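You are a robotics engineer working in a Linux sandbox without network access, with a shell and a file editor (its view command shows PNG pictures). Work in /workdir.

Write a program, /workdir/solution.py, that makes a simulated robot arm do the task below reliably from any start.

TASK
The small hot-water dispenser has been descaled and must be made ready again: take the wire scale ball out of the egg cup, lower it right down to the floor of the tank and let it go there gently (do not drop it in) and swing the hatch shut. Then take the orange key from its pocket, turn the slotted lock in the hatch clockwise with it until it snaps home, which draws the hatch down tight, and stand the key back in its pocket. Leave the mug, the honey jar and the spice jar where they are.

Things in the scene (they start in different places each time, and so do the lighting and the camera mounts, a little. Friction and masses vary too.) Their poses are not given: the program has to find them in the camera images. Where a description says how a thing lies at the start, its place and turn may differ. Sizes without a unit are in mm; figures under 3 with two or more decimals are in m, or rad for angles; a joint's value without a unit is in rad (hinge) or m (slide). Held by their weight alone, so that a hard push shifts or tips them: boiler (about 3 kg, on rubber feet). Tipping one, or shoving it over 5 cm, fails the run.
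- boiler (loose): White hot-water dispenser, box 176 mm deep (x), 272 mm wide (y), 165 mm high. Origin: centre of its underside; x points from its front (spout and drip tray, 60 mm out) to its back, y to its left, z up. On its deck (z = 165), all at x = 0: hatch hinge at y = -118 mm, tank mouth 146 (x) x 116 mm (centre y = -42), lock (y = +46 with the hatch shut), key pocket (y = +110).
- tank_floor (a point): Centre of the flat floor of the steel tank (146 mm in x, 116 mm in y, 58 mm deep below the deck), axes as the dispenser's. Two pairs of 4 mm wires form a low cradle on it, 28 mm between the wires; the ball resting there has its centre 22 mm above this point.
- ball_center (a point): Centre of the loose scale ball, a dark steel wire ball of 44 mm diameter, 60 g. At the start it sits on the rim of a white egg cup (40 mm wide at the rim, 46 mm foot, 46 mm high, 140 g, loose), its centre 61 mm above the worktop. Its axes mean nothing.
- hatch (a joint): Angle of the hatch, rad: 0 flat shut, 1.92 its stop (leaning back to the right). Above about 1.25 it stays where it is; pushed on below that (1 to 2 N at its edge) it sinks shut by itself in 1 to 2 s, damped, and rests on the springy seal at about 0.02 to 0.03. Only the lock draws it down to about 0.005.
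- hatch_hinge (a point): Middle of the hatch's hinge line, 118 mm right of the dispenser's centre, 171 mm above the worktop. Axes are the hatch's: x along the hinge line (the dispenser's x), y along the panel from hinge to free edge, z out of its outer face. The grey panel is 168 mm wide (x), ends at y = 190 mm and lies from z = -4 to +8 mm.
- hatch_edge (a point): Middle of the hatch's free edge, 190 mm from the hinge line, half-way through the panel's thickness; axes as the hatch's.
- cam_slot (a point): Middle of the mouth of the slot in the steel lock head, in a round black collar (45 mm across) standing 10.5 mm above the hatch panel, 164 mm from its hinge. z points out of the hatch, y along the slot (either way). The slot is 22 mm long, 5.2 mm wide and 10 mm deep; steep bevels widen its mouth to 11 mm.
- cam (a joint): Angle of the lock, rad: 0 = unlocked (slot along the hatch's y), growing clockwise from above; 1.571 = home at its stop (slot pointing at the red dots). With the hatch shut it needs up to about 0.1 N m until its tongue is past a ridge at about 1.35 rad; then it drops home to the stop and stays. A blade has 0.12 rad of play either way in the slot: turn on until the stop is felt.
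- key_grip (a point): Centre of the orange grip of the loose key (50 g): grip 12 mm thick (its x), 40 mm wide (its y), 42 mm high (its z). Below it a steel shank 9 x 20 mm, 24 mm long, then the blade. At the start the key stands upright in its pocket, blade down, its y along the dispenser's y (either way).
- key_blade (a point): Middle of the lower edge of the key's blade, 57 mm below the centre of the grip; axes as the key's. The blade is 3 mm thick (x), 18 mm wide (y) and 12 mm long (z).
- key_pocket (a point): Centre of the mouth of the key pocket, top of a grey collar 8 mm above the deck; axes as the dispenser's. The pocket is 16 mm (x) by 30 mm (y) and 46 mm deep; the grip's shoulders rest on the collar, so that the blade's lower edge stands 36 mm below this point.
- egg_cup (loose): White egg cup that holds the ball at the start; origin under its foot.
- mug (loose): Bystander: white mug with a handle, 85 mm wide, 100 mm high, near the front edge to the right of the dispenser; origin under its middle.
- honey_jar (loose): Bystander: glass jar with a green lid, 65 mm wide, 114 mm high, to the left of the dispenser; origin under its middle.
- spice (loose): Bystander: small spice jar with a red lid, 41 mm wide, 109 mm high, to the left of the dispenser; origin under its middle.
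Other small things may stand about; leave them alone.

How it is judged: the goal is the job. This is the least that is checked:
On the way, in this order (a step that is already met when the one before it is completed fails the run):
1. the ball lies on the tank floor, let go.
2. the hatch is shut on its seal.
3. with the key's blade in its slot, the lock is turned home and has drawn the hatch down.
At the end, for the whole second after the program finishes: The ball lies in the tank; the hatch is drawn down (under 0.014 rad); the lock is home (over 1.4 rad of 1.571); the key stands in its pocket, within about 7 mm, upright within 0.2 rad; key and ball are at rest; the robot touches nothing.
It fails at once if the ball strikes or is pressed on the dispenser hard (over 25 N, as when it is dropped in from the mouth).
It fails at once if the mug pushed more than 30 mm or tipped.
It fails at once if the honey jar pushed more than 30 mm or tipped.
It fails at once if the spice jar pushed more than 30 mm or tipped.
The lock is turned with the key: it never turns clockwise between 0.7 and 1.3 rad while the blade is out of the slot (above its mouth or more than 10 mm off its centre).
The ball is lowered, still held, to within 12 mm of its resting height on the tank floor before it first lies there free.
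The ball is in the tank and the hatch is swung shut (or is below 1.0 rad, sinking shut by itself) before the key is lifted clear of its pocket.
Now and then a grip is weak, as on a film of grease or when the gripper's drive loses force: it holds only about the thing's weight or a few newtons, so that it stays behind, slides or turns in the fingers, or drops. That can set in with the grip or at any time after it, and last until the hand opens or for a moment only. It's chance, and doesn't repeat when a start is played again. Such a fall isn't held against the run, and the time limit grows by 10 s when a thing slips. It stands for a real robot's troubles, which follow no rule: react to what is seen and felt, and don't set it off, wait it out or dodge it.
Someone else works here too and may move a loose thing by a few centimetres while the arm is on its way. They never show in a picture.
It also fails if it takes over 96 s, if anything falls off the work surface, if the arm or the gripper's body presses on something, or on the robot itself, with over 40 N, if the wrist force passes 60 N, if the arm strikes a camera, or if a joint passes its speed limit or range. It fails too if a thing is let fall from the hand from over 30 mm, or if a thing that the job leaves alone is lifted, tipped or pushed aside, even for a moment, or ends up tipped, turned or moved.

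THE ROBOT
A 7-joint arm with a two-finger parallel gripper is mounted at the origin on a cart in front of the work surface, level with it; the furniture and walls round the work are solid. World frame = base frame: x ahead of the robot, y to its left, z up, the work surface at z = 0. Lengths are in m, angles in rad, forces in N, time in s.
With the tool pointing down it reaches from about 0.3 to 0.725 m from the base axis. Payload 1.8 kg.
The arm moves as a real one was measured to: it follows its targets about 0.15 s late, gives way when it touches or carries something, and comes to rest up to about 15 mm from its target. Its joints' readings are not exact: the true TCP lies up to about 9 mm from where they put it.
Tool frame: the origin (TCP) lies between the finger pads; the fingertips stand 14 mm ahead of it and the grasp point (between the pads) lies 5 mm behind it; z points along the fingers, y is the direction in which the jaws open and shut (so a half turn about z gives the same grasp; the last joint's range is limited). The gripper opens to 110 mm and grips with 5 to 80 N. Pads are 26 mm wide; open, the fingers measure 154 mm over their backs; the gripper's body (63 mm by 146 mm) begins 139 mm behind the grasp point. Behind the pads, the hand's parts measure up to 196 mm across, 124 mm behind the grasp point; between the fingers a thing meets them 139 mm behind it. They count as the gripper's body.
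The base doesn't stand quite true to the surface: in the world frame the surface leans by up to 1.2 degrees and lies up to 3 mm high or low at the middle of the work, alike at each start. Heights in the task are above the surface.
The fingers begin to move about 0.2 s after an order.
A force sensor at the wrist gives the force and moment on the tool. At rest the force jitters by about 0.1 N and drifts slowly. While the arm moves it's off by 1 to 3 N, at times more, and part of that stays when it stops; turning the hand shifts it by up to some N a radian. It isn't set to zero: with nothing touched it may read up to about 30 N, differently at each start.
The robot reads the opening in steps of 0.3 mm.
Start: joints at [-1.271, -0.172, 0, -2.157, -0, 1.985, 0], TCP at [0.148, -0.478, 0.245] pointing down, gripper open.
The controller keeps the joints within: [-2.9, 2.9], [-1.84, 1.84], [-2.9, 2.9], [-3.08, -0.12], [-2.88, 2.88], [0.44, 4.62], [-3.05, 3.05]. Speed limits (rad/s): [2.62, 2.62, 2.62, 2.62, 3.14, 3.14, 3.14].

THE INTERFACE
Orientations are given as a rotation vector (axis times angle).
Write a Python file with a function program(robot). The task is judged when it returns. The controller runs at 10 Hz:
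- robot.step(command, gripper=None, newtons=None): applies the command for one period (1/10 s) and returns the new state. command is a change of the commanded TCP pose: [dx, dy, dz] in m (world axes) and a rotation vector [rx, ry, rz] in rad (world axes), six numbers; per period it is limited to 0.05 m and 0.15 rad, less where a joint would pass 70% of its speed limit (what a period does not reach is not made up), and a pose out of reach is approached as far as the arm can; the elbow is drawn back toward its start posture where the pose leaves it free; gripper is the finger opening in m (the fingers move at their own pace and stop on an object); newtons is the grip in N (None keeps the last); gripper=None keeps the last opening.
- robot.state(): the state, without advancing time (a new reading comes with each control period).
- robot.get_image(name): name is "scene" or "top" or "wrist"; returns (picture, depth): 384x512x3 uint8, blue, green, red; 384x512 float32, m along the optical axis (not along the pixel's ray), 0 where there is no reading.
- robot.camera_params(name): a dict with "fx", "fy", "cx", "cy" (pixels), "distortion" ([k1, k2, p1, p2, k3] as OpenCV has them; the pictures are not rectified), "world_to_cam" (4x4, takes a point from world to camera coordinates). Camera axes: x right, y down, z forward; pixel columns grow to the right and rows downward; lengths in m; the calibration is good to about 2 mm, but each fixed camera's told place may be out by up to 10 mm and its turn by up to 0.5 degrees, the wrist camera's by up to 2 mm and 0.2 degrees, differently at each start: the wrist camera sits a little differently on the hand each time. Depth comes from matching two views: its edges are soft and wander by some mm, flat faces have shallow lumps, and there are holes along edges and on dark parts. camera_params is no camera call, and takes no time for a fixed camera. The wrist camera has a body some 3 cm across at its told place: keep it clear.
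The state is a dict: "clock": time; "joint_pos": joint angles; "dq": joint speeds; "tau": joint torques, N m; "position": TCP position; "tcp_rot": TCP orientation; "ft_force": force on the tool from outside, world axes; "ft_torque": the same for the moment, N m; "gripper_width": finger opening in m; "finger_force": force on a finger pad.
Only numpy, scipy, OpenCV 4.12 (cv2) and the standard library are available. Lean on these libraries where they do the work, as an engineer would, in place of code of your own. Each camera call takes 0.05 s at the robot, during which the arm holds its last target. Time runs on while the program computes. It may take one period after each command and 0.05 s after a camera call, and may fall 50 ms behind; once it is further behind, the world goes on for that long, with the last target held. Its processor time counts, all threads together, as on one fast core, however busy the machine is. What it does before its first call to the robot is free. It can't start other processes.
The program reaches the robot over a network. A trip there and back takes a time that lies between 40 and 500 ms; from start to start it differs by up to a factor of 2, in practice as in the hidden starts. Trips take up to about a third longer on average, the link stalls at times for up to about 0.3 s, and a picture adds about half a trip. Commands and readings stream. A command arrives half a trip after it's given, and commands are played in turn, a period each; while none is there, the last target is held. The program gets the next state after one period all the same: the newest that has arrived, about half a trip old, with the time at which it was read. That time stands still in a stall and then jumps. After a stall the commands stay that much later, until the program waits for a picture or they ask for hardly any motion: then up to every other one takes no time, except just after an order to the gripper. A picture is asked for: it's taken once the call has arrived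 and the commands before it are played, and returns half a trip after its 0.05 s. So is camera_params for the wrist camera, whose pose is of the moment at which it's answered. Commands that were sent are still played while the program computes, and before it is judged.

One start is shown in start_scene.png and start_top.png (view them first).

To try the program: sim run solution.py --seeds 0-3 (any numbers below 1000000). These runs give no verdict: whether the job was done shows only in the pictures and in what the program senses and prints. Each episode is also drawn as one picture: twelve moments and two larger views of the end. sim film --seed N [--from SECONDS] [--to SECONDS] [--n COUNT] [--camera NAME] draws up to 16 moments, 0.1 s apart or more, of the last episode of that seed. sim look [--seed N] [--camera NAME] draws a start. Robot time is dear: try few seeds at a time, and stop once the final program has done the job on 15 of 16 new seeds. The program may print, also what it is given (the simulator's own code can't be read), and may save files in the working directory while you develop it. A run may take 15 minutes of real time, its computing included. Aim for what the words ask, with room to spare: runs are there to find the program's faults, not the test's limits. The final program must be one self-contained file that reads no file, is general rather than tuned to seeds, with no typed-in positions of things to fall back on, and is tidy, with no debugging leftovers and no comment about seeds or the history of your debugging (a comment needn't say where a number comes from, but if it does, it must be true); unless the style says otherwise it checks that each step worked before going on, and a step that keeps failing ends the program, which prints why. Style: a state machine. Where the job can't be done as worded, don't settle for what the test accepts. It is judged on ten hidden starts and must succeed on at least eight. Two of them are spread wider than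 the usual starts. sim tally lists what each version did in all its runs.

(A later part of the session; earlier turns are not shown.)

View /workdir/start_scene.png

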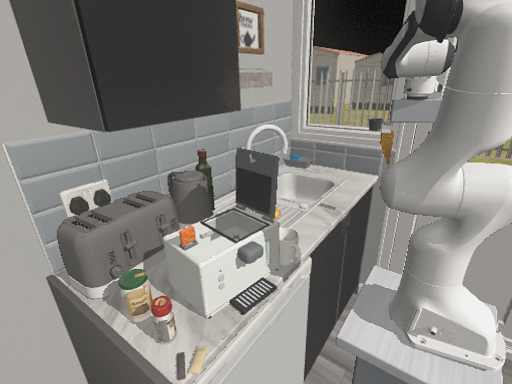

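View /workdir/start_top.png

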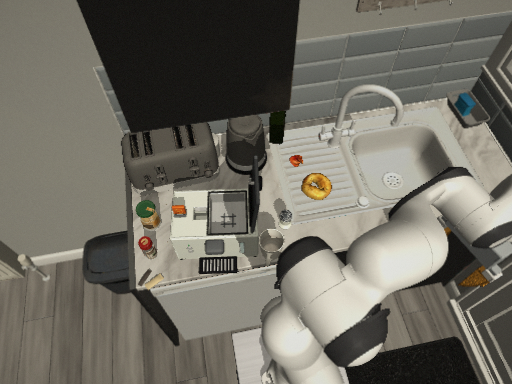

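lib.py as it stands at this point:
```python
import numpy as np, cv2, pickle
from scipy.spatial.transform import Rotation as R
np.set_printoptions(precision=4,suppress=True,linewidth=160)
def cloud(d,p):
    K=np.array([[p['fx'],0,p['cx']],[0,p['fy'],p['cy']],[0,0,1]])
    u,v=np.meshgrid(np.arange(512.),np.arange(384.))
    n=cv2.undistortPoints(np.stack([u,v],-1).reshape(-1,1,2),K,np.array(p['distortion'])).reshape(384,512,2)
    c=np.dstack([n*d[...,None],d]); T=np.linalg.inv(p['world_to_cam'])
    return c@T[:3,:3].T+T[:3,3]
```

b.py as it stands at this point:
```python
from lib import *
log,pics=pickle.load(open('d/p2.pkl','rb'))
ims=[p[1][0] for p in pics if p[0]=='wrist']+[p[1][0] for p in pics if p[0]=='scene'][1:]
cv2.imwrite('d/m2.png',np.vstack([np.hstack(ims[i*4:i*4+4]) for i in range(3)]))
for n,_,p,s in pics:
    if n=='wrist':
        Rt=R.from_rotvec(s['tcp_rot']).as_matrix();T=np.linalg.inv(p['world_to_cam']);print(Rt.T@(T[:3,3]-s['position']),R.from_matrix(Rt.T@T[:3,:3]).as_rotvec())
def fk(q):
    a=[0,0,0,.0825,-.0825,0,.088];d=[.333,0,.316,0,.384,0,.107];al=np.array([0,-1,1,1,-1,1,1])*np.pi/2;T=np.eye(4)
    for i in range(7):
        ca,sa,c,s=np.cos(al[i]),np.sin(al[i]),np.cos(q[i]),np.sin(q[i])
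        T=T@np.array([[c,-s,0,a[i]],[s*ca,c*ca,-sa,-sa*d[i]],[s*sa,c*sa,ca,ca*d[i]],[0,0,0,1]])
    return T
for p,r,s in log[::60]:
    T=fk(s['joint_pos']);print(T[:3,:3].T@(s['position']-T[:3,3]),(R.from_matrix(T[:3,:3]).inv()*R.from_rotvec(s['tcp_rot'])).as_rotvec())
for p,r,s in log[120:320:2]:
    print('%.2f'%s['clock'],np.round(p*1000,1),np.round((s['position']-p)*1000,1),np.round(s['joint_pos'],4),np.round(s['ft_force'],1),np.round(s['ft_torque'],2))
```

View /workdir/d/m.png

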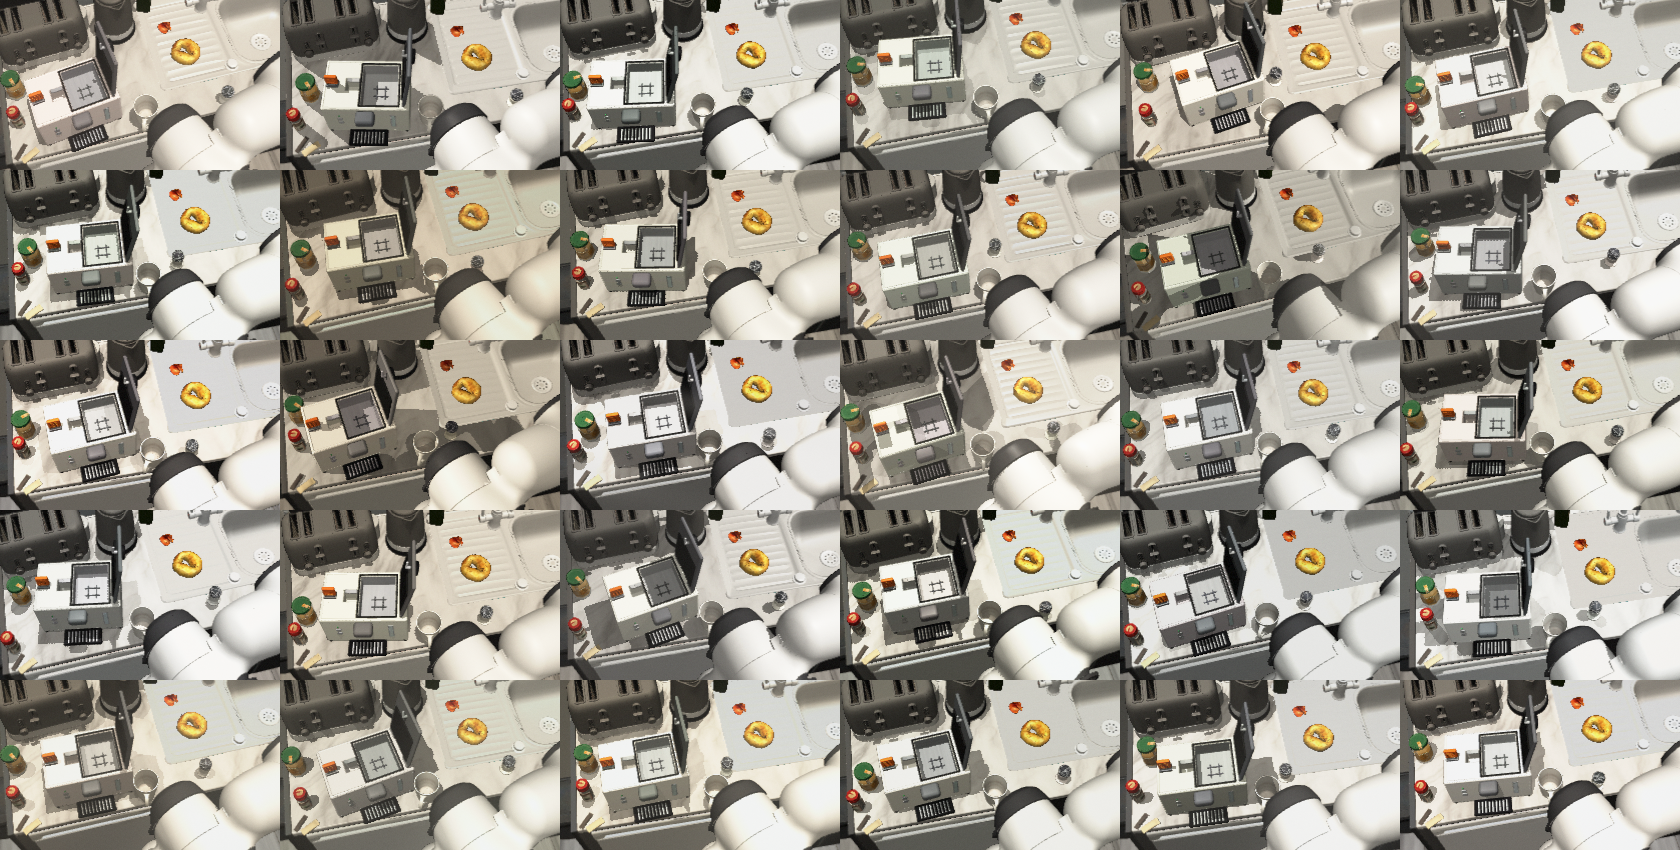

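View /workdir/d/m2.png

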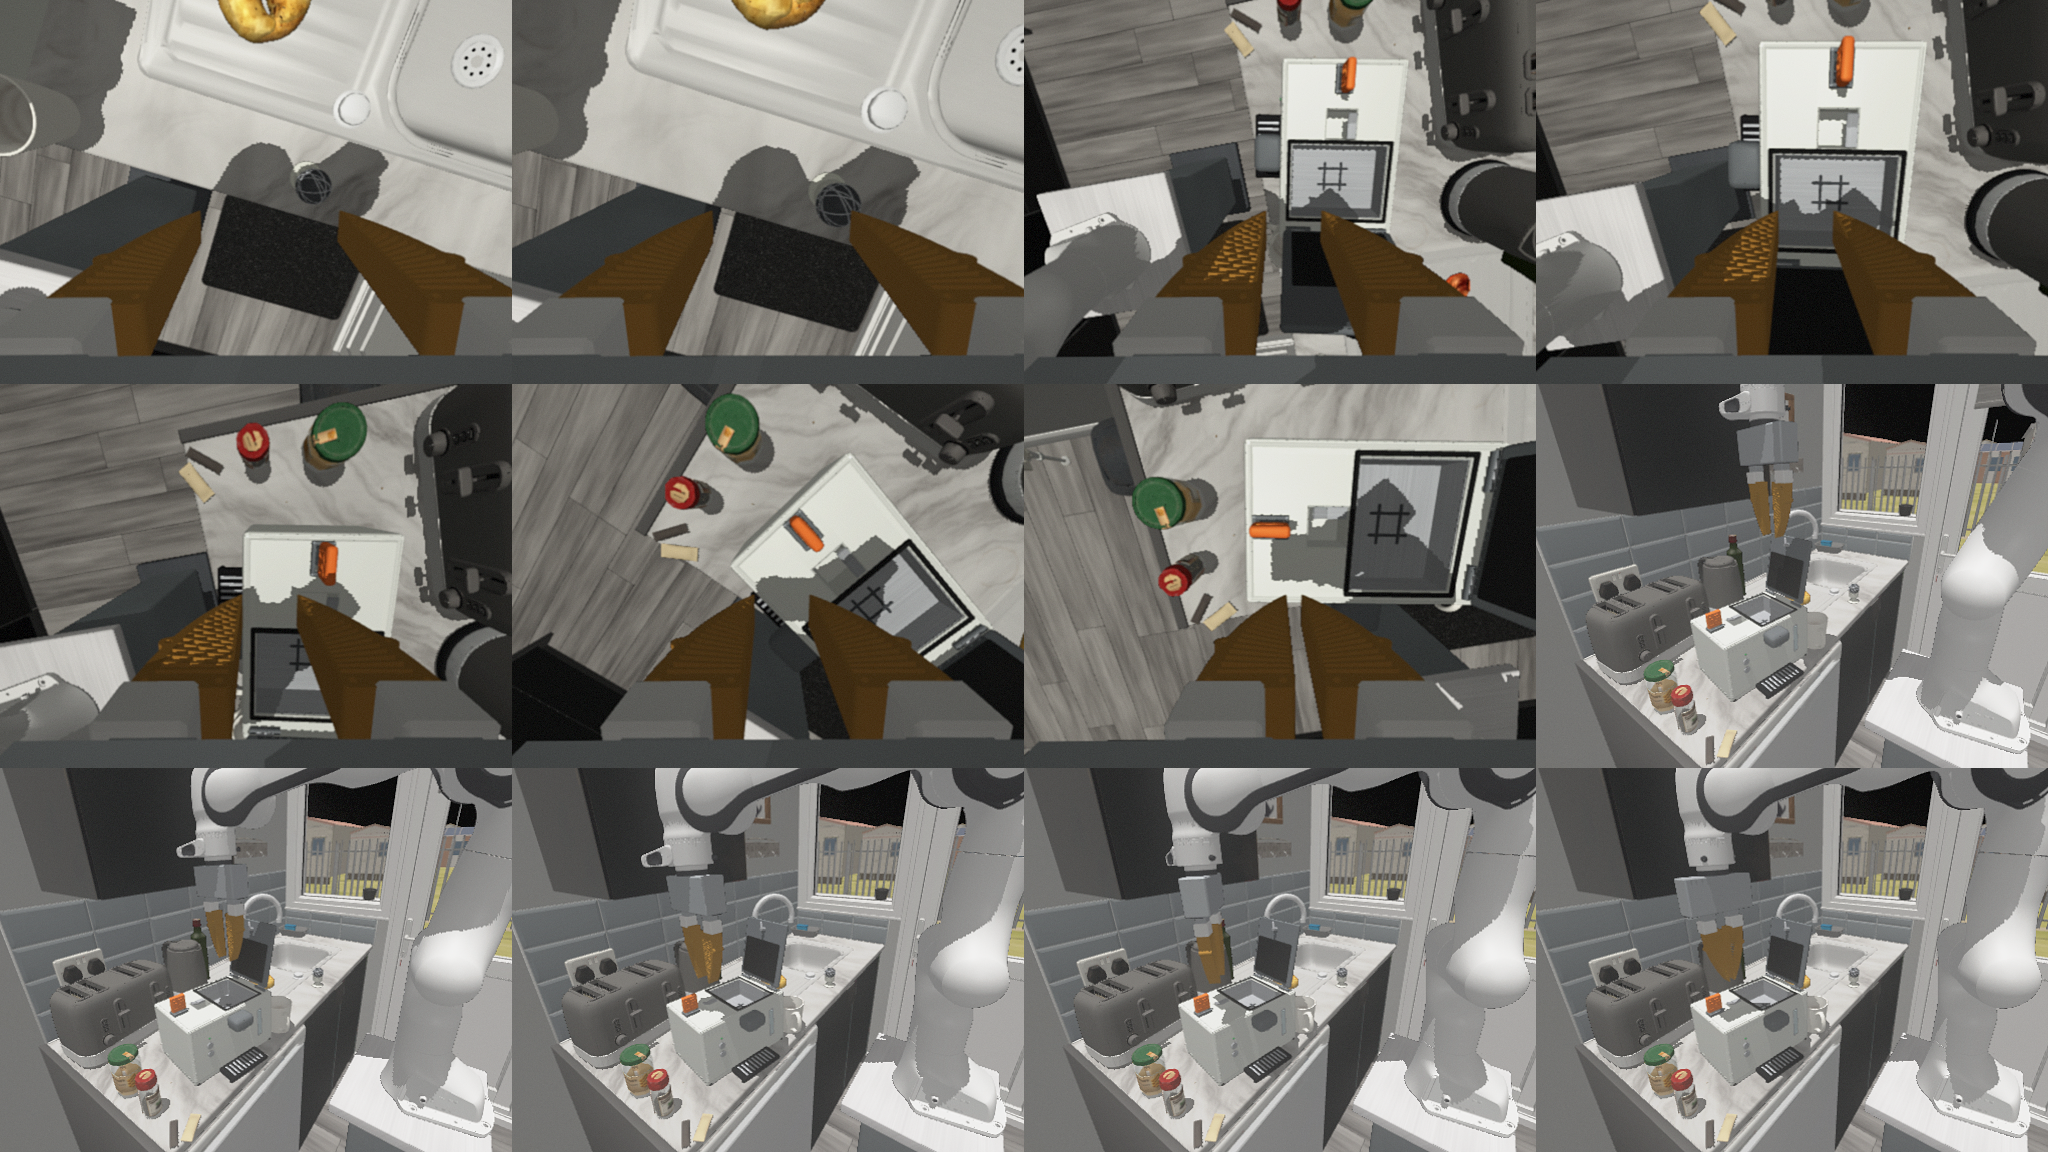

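```bash
cd /workdir; cat >> lib.py <<'E'
def jac(q):
    a=[0,0,0,.0825,-.0825,0,.088];d=[.333,0,.316,0,.384,0,.3343];al=np.array([0,-1,1,1,-1,1,1])*np.pi/2;T=np.eye(4);F=[]
    for i in range(7):
        ca,sa,c,s=np.cos(al[i]),np.sin(al[i]),np.cos(q[i]),np.sin(q[i])
        T=T@np.array([[c,-s,0,a[i]],[s*ca,c*ca,-sa,-sa*d[i]],[s*sa,c*sa,ca,ca*d[i]],[0,0,0,1]]);F.append(T)
    return np.array([np.r_[np.cross(f[:3,2],T[:3,3]-f[:3,3]),f[:3,2]] for f in F]).T
def plot(series,fn,W=1800,H=150):
    out=[]
    for name,x,ys in series:
        im=np.full((H,W,3),255,np.uint8);ys=np.atleast_2d(ys);lo,hi=np.nanmin(ys),np.nanmax(ys)+1e-9;x=np.array(x)
        X=lambda v:((v-x.min())/(np.ptp(x))*(W-1));Y=lambda v:(H-5-(v-lo)/(hi-lo)*(H-10))
        cv2.line(im,(0,int(Y(0))),(W,int(Y(0))),(180,180,180))
        for t in range(int(x.min())+1,int(x.max())+1):
            cv2.line(im,(int(X(t)),0),(int(X(t)),H),(230,230,230));cv2.putText(im,str(t),(int(X(t)),H-2),0,.35,(0,0,0))
        for y,c in zip(ys,[(0,0,255),(0,160,0),(255,0,0),(0,0,0),(200,0,200),(0,180,220)]): cv2.polylines(im,[np.c_[X(x),Y(y)].astype(np.int32)],False,c,1,16)
        cv2.putText(im,'%s [%.4g, %.4g]'%(name,lo,hi),(5,14),0,.5,(0,0,0));im[-1]=0;out.append(im)
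    cv2.imwrite(fn,np.vstack(out))
E
cat > b.py <<'E'
from lib import *
log,pics=pickle.load(open('d/p2.pkl','rb'))
E=[];V=[];t=[]
for p,r,s in log:
    J=jac(s['joint_pos']);J6=J[:,[0,1,3,4,5,6]]
    E.append(np.linalg.solve(J6,np.r_[p-s['position'],(R.from_rotvec(r)*R.from_rotvec(s['tcp_rot']).inv()).as_rotvec()]));t.append(s['clock'])
E=np.array(E);Q=np.array([l[2]['joint_pos'] for l in log]);V=np.gradient(Q,axis=0)[:,[0,1,3,4,5,6]]
plot([('j%d'%j,t,[np.clip(E[:,k],-.025,.025),np.clip(V[:,k]*3,-.025,.025)]) for k,j in enumerate([1,2,4,5,6,7])],'d/m.png',H=180)
for k in range(6):
    m=(abs(V[:,k])>2e-4)&(abs(V[:,k])<.004)
    A=np.c_[np.sign(V[m,k]),V[m,k],np.ones(m.sum())];c=np.linalg.lstsq(A,E[m,k],rcond=None)[0];print(k,c,np.std(A@c-E[m,k]),m.sum())
W=[p for p in pics if p[0]=='wrist'];out=[]
for i,(u,v) in ((0,(310,185)),(1,(325,200)),(3,(300,185)),(4,(325,180))):
    (im,d),p=W[i][1:3];P=cloud(d,p);z0=.0 if i<2 else .1
    a=im[v-45:v+45,u-45:u+45];b=(cv2.applyColorMap(np.clip((P[...,2]-z0)*2000,0,255).astype(np.uint8),2)*(d>0)[...,None])[v-45:v+45,u-45:u+45]
    out.append(cv2.resize(np.vstack([a,b]),None,fx=5,fy=5,interpolation=0))
cv2.imwrite('d/m2.png',np.hstack(out))
for w in pics:
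    (im,d),p=w[1:3];P=cloud(d,p)[d>0]
    for z0 in (0,.165):
        m=(abs(P[:,2]-z0)<.02)&(P[:,0]>.36)&(P[:,0]<.6)&(abs(P[:,1]-z0)<.44-z0*1.7)
        if m.sum()<500: continue
        Q=P[m];A=np.c_[Q[:,0]-.5,Q[:,1]-.15,np.ones(len(Q))];k=abs(Q[:,2]-np.median(Q[:,2]))<.006
        for _ in range(8): c=np.linalg.lstsq(A[k],Q[k,2],rcond=None)[0];k=abs(A@c-Q[:,2])<.003
        print(w[0],z0,c,k.sum(),np.std((A@c-Q[:,2])[k]).round(4))
    m=(P[:,2]>.47)&(P[:,0]>.59)&(P[:,0]<.66)&(abs(P[:,1]-.1)<.2)
    if m.sum()>99: print('  cup',np.median(P[m,0]),np.polyfit(P[m,2]-.5,P[m,0],1))
E
python3 b.py
```

View /workdir/d/m.png

View /workdir/d/m2.png

```text
0 [ 0.0022 -1.0409  0.0042] 0.0035524423383278153 131
1 [ 0.0161 -0.6343 -0.0026] 0.0080660362322259 70
2 [ 0.0095  3.9655 -0.0016] 0.007813085088559239 81
3 [ 0.0162 -0.5387 -0.0038] 0.002177629399820721 78
4 [ 0.021  -0.8187  0.0031] 0.011433119076792309 24
5 [ 0.0223  0.7334 -0.0027] 0.0077157073502669826 92
wrist 0 [ 0.003  -0.0004 -0.0003] 44544 0.0012
top 0 [-0.0044  0.0109  0.0112] 2158 0.0017
top 0.165 [0.004  0.0209 0.1729] 923 0.0016
  cup 0.6244480111484559 [0.0014 0.6242]
scene 0 [0.0051 0.0174 0.0017] 4763 0.0015
scene 0.165 [0.0109 0.0197 0.1654] 1532 0.0015
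  cup 0.618978760373768 [-0.001   0.6191]
wrist 0 [ 0.002  -0.0003 -0.0008] 59087 0.0012
wrist 0 [0.0178 0.0052 0.0074] 7606 0.0012
wrist 0.165 [0.019  0.0017 0.1719] 9295 0.0011
scene 0 [0.0045 0.0168 0.0018] 4765 0.0015
scene 0.165 [0.0087 0.0131 0.1659] 1462 0.0015
  cup 0.6190659883819914 [-0.0015  0.6191]
wrist 0 [0.0193 0.0049 0.0062] 6854 0.0011
wrist 0.165 [0.0198 0.0026 0.1708] 16051 0.001
scene 0 [0.0091 0.0151 0.0024] 4562 0.0015
scene 0.165 [0.008  0.0132 0.1658] 1480 0.0015
  cup 0.6190600992109472 [-0.0002  0.6189]
top 0 [-0.0008  0.0109  0.0107] 2713 0.0017
top 0.165 [0.0252 0.0095 0.1749] 649 0.0016
  cup 0.6243361362638282 [0.0042 0.6235]
wrist 0 [0.0218 0.0113 0.0062] 11412 0.001
wrist 0.165 [0.0199 0.007  0.1713] 12754 0.0009
scene 0 [0.0055 0.0165 0.0022] 4685 0.0015
scene 0.165 [0.0066 0.0177 0.1653] 1522 0.0015
  cup 0.6187392799038045 [0.0039 0.618 ]
wrist 0 [0.0232 0.0125 0.0062] 9702 0.001
wrist 0.165 [0.0237 0.0084 0.1711] 14463 0.001
scene 0 [0.0097 0.016  0.0021] 4577 0.0015
scene 0.165 [0.0004 0.0236 0.1653] 1460 0.0016
  cup 0.6189460330027752 [0.0045 0.6182]
top 0 [0.0001 0.0117 0.0109] 2685 0.0017
top 0.165 [ 0.2739 -0.064   0.194 ] 223 0.0016
  cup 0.6242561853506035 [0.0032 0.6237]
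wrist 0 [0.025  0.0114 0.0066] 7381 0.0011
wrist 0.165 [0.026  0.0086 0.1711] 19050 0.001
scene 0 [0.0059 0.0167 0.0023] 4656 0.0015
scene 0.165 [0.0143 0.0137 0.1655] 1562 0.0015
  cup 0.6190029348704565 [0.0027 0.6184]
top 0 [0.     0.0081 0.0107] 2500 0.0017
top 0.165 [ 0.2146 -0.0576  0.1884] 216 0.0016
  cup 0.624478738819582 [0.003  0.6239]
```

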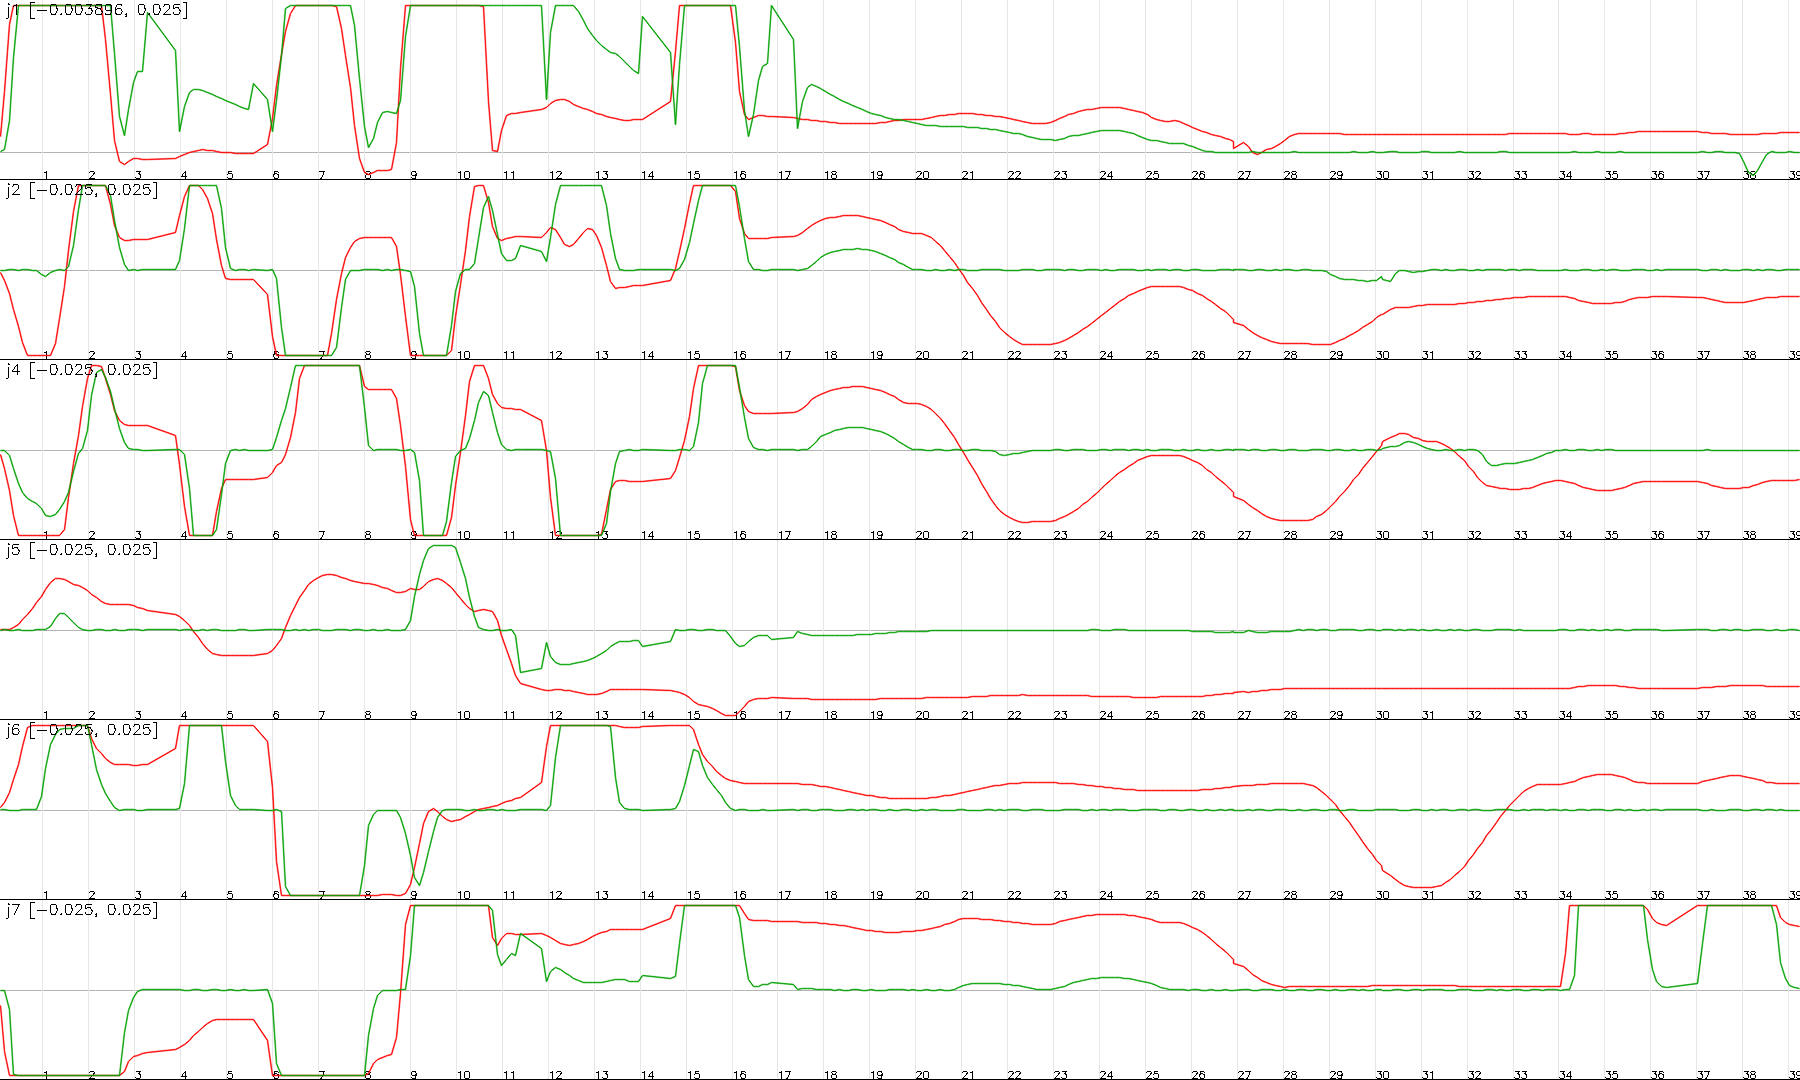

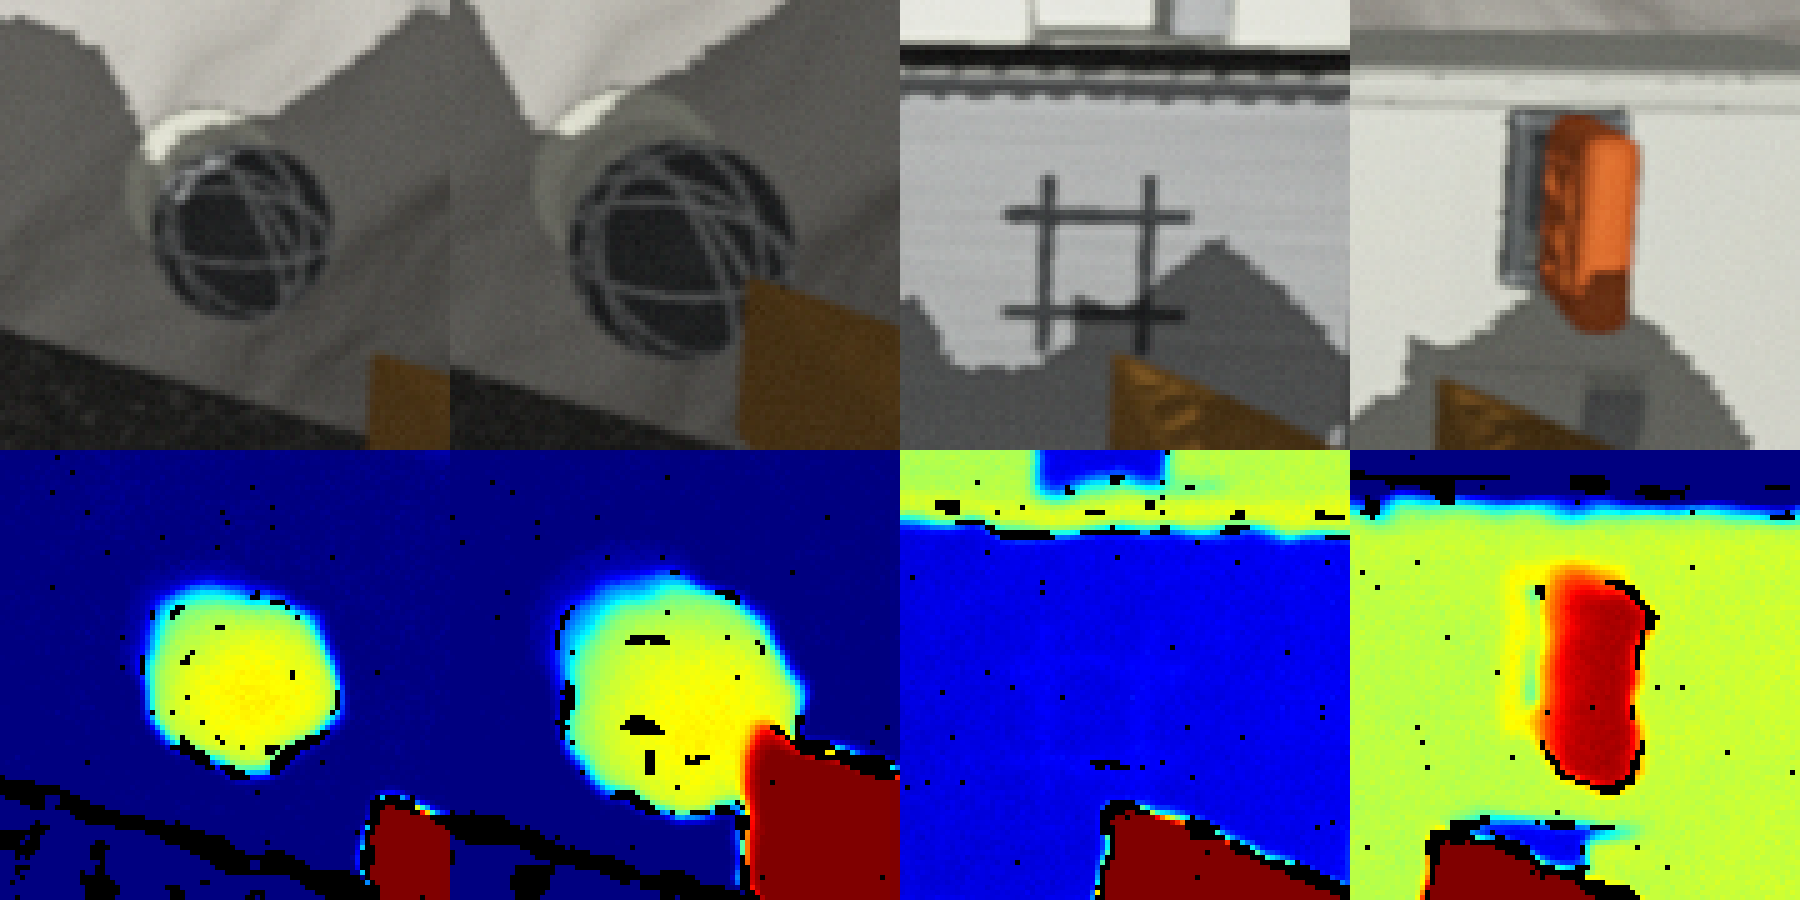

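```bash
cd /workdir; cat > b.py <<'E'
from lib import *
from scipy.optimize import least_squares
log,pics=pickle.load(open('d/p2.pkl','rb'))
t=[l[2]['clock'] for l in log];Q=np.array([l[2]['joint_pos'] for l in log]);V=np.array([l[2]['dq'] for l in log])
Js=np.array([jac(q) for q in Q]);X=np.array([np.r_[p-s['position'],(R.from_rotvec(r)*R.from_rotvec(s['tcp_rot']).inv()).as_rotvec()] for p,r,s in log])
t=np.array(t);V=np.gradient(Q,axis=0)/np.maximum(np.gradient(t),.02)[:,None]
Kq=np.array([40,30,50,25,35,25,10.])
def tau(kx,kr,lag):
    e=X-lag*np.einsum('nij,nj->ni',Js,V)
    return np.einsum('nij,ni->nj',Js,e*np.r_[[kx]*3,[kr]*3])+Kq*np.einsum('nij,nj->ni',np.linalg.pinv(Js),e)
m=(abs(V)>.004)&(abs(V[:,:6]).max(1)<.07)[:,None]
def res(x): return (tau(*x[:3])-np.sign(V)*x[3:10])[m]
r=least_squares(res,[750,15,.2]+[1]*7,loss='soft_l1',f_scale=.1);print(r.x,np.std(r.fun))
T=tau(*r.x[:3])
plot([('j%d'%(k+1),t,[np.clip(T[:,k],-2.5,2.5),np.clip(V[:,k]*50,-1,1)]) for k in range(7)],'d/m.png',H=160)
E
python3 b.py
```

View /workdir/d/m.png

```text
[12.3386 -6.6565  0.2788  0.0452  0.3711 -0.2     0.2435  0.5499  0.4683  0.1135] 0.13599204304816748
```

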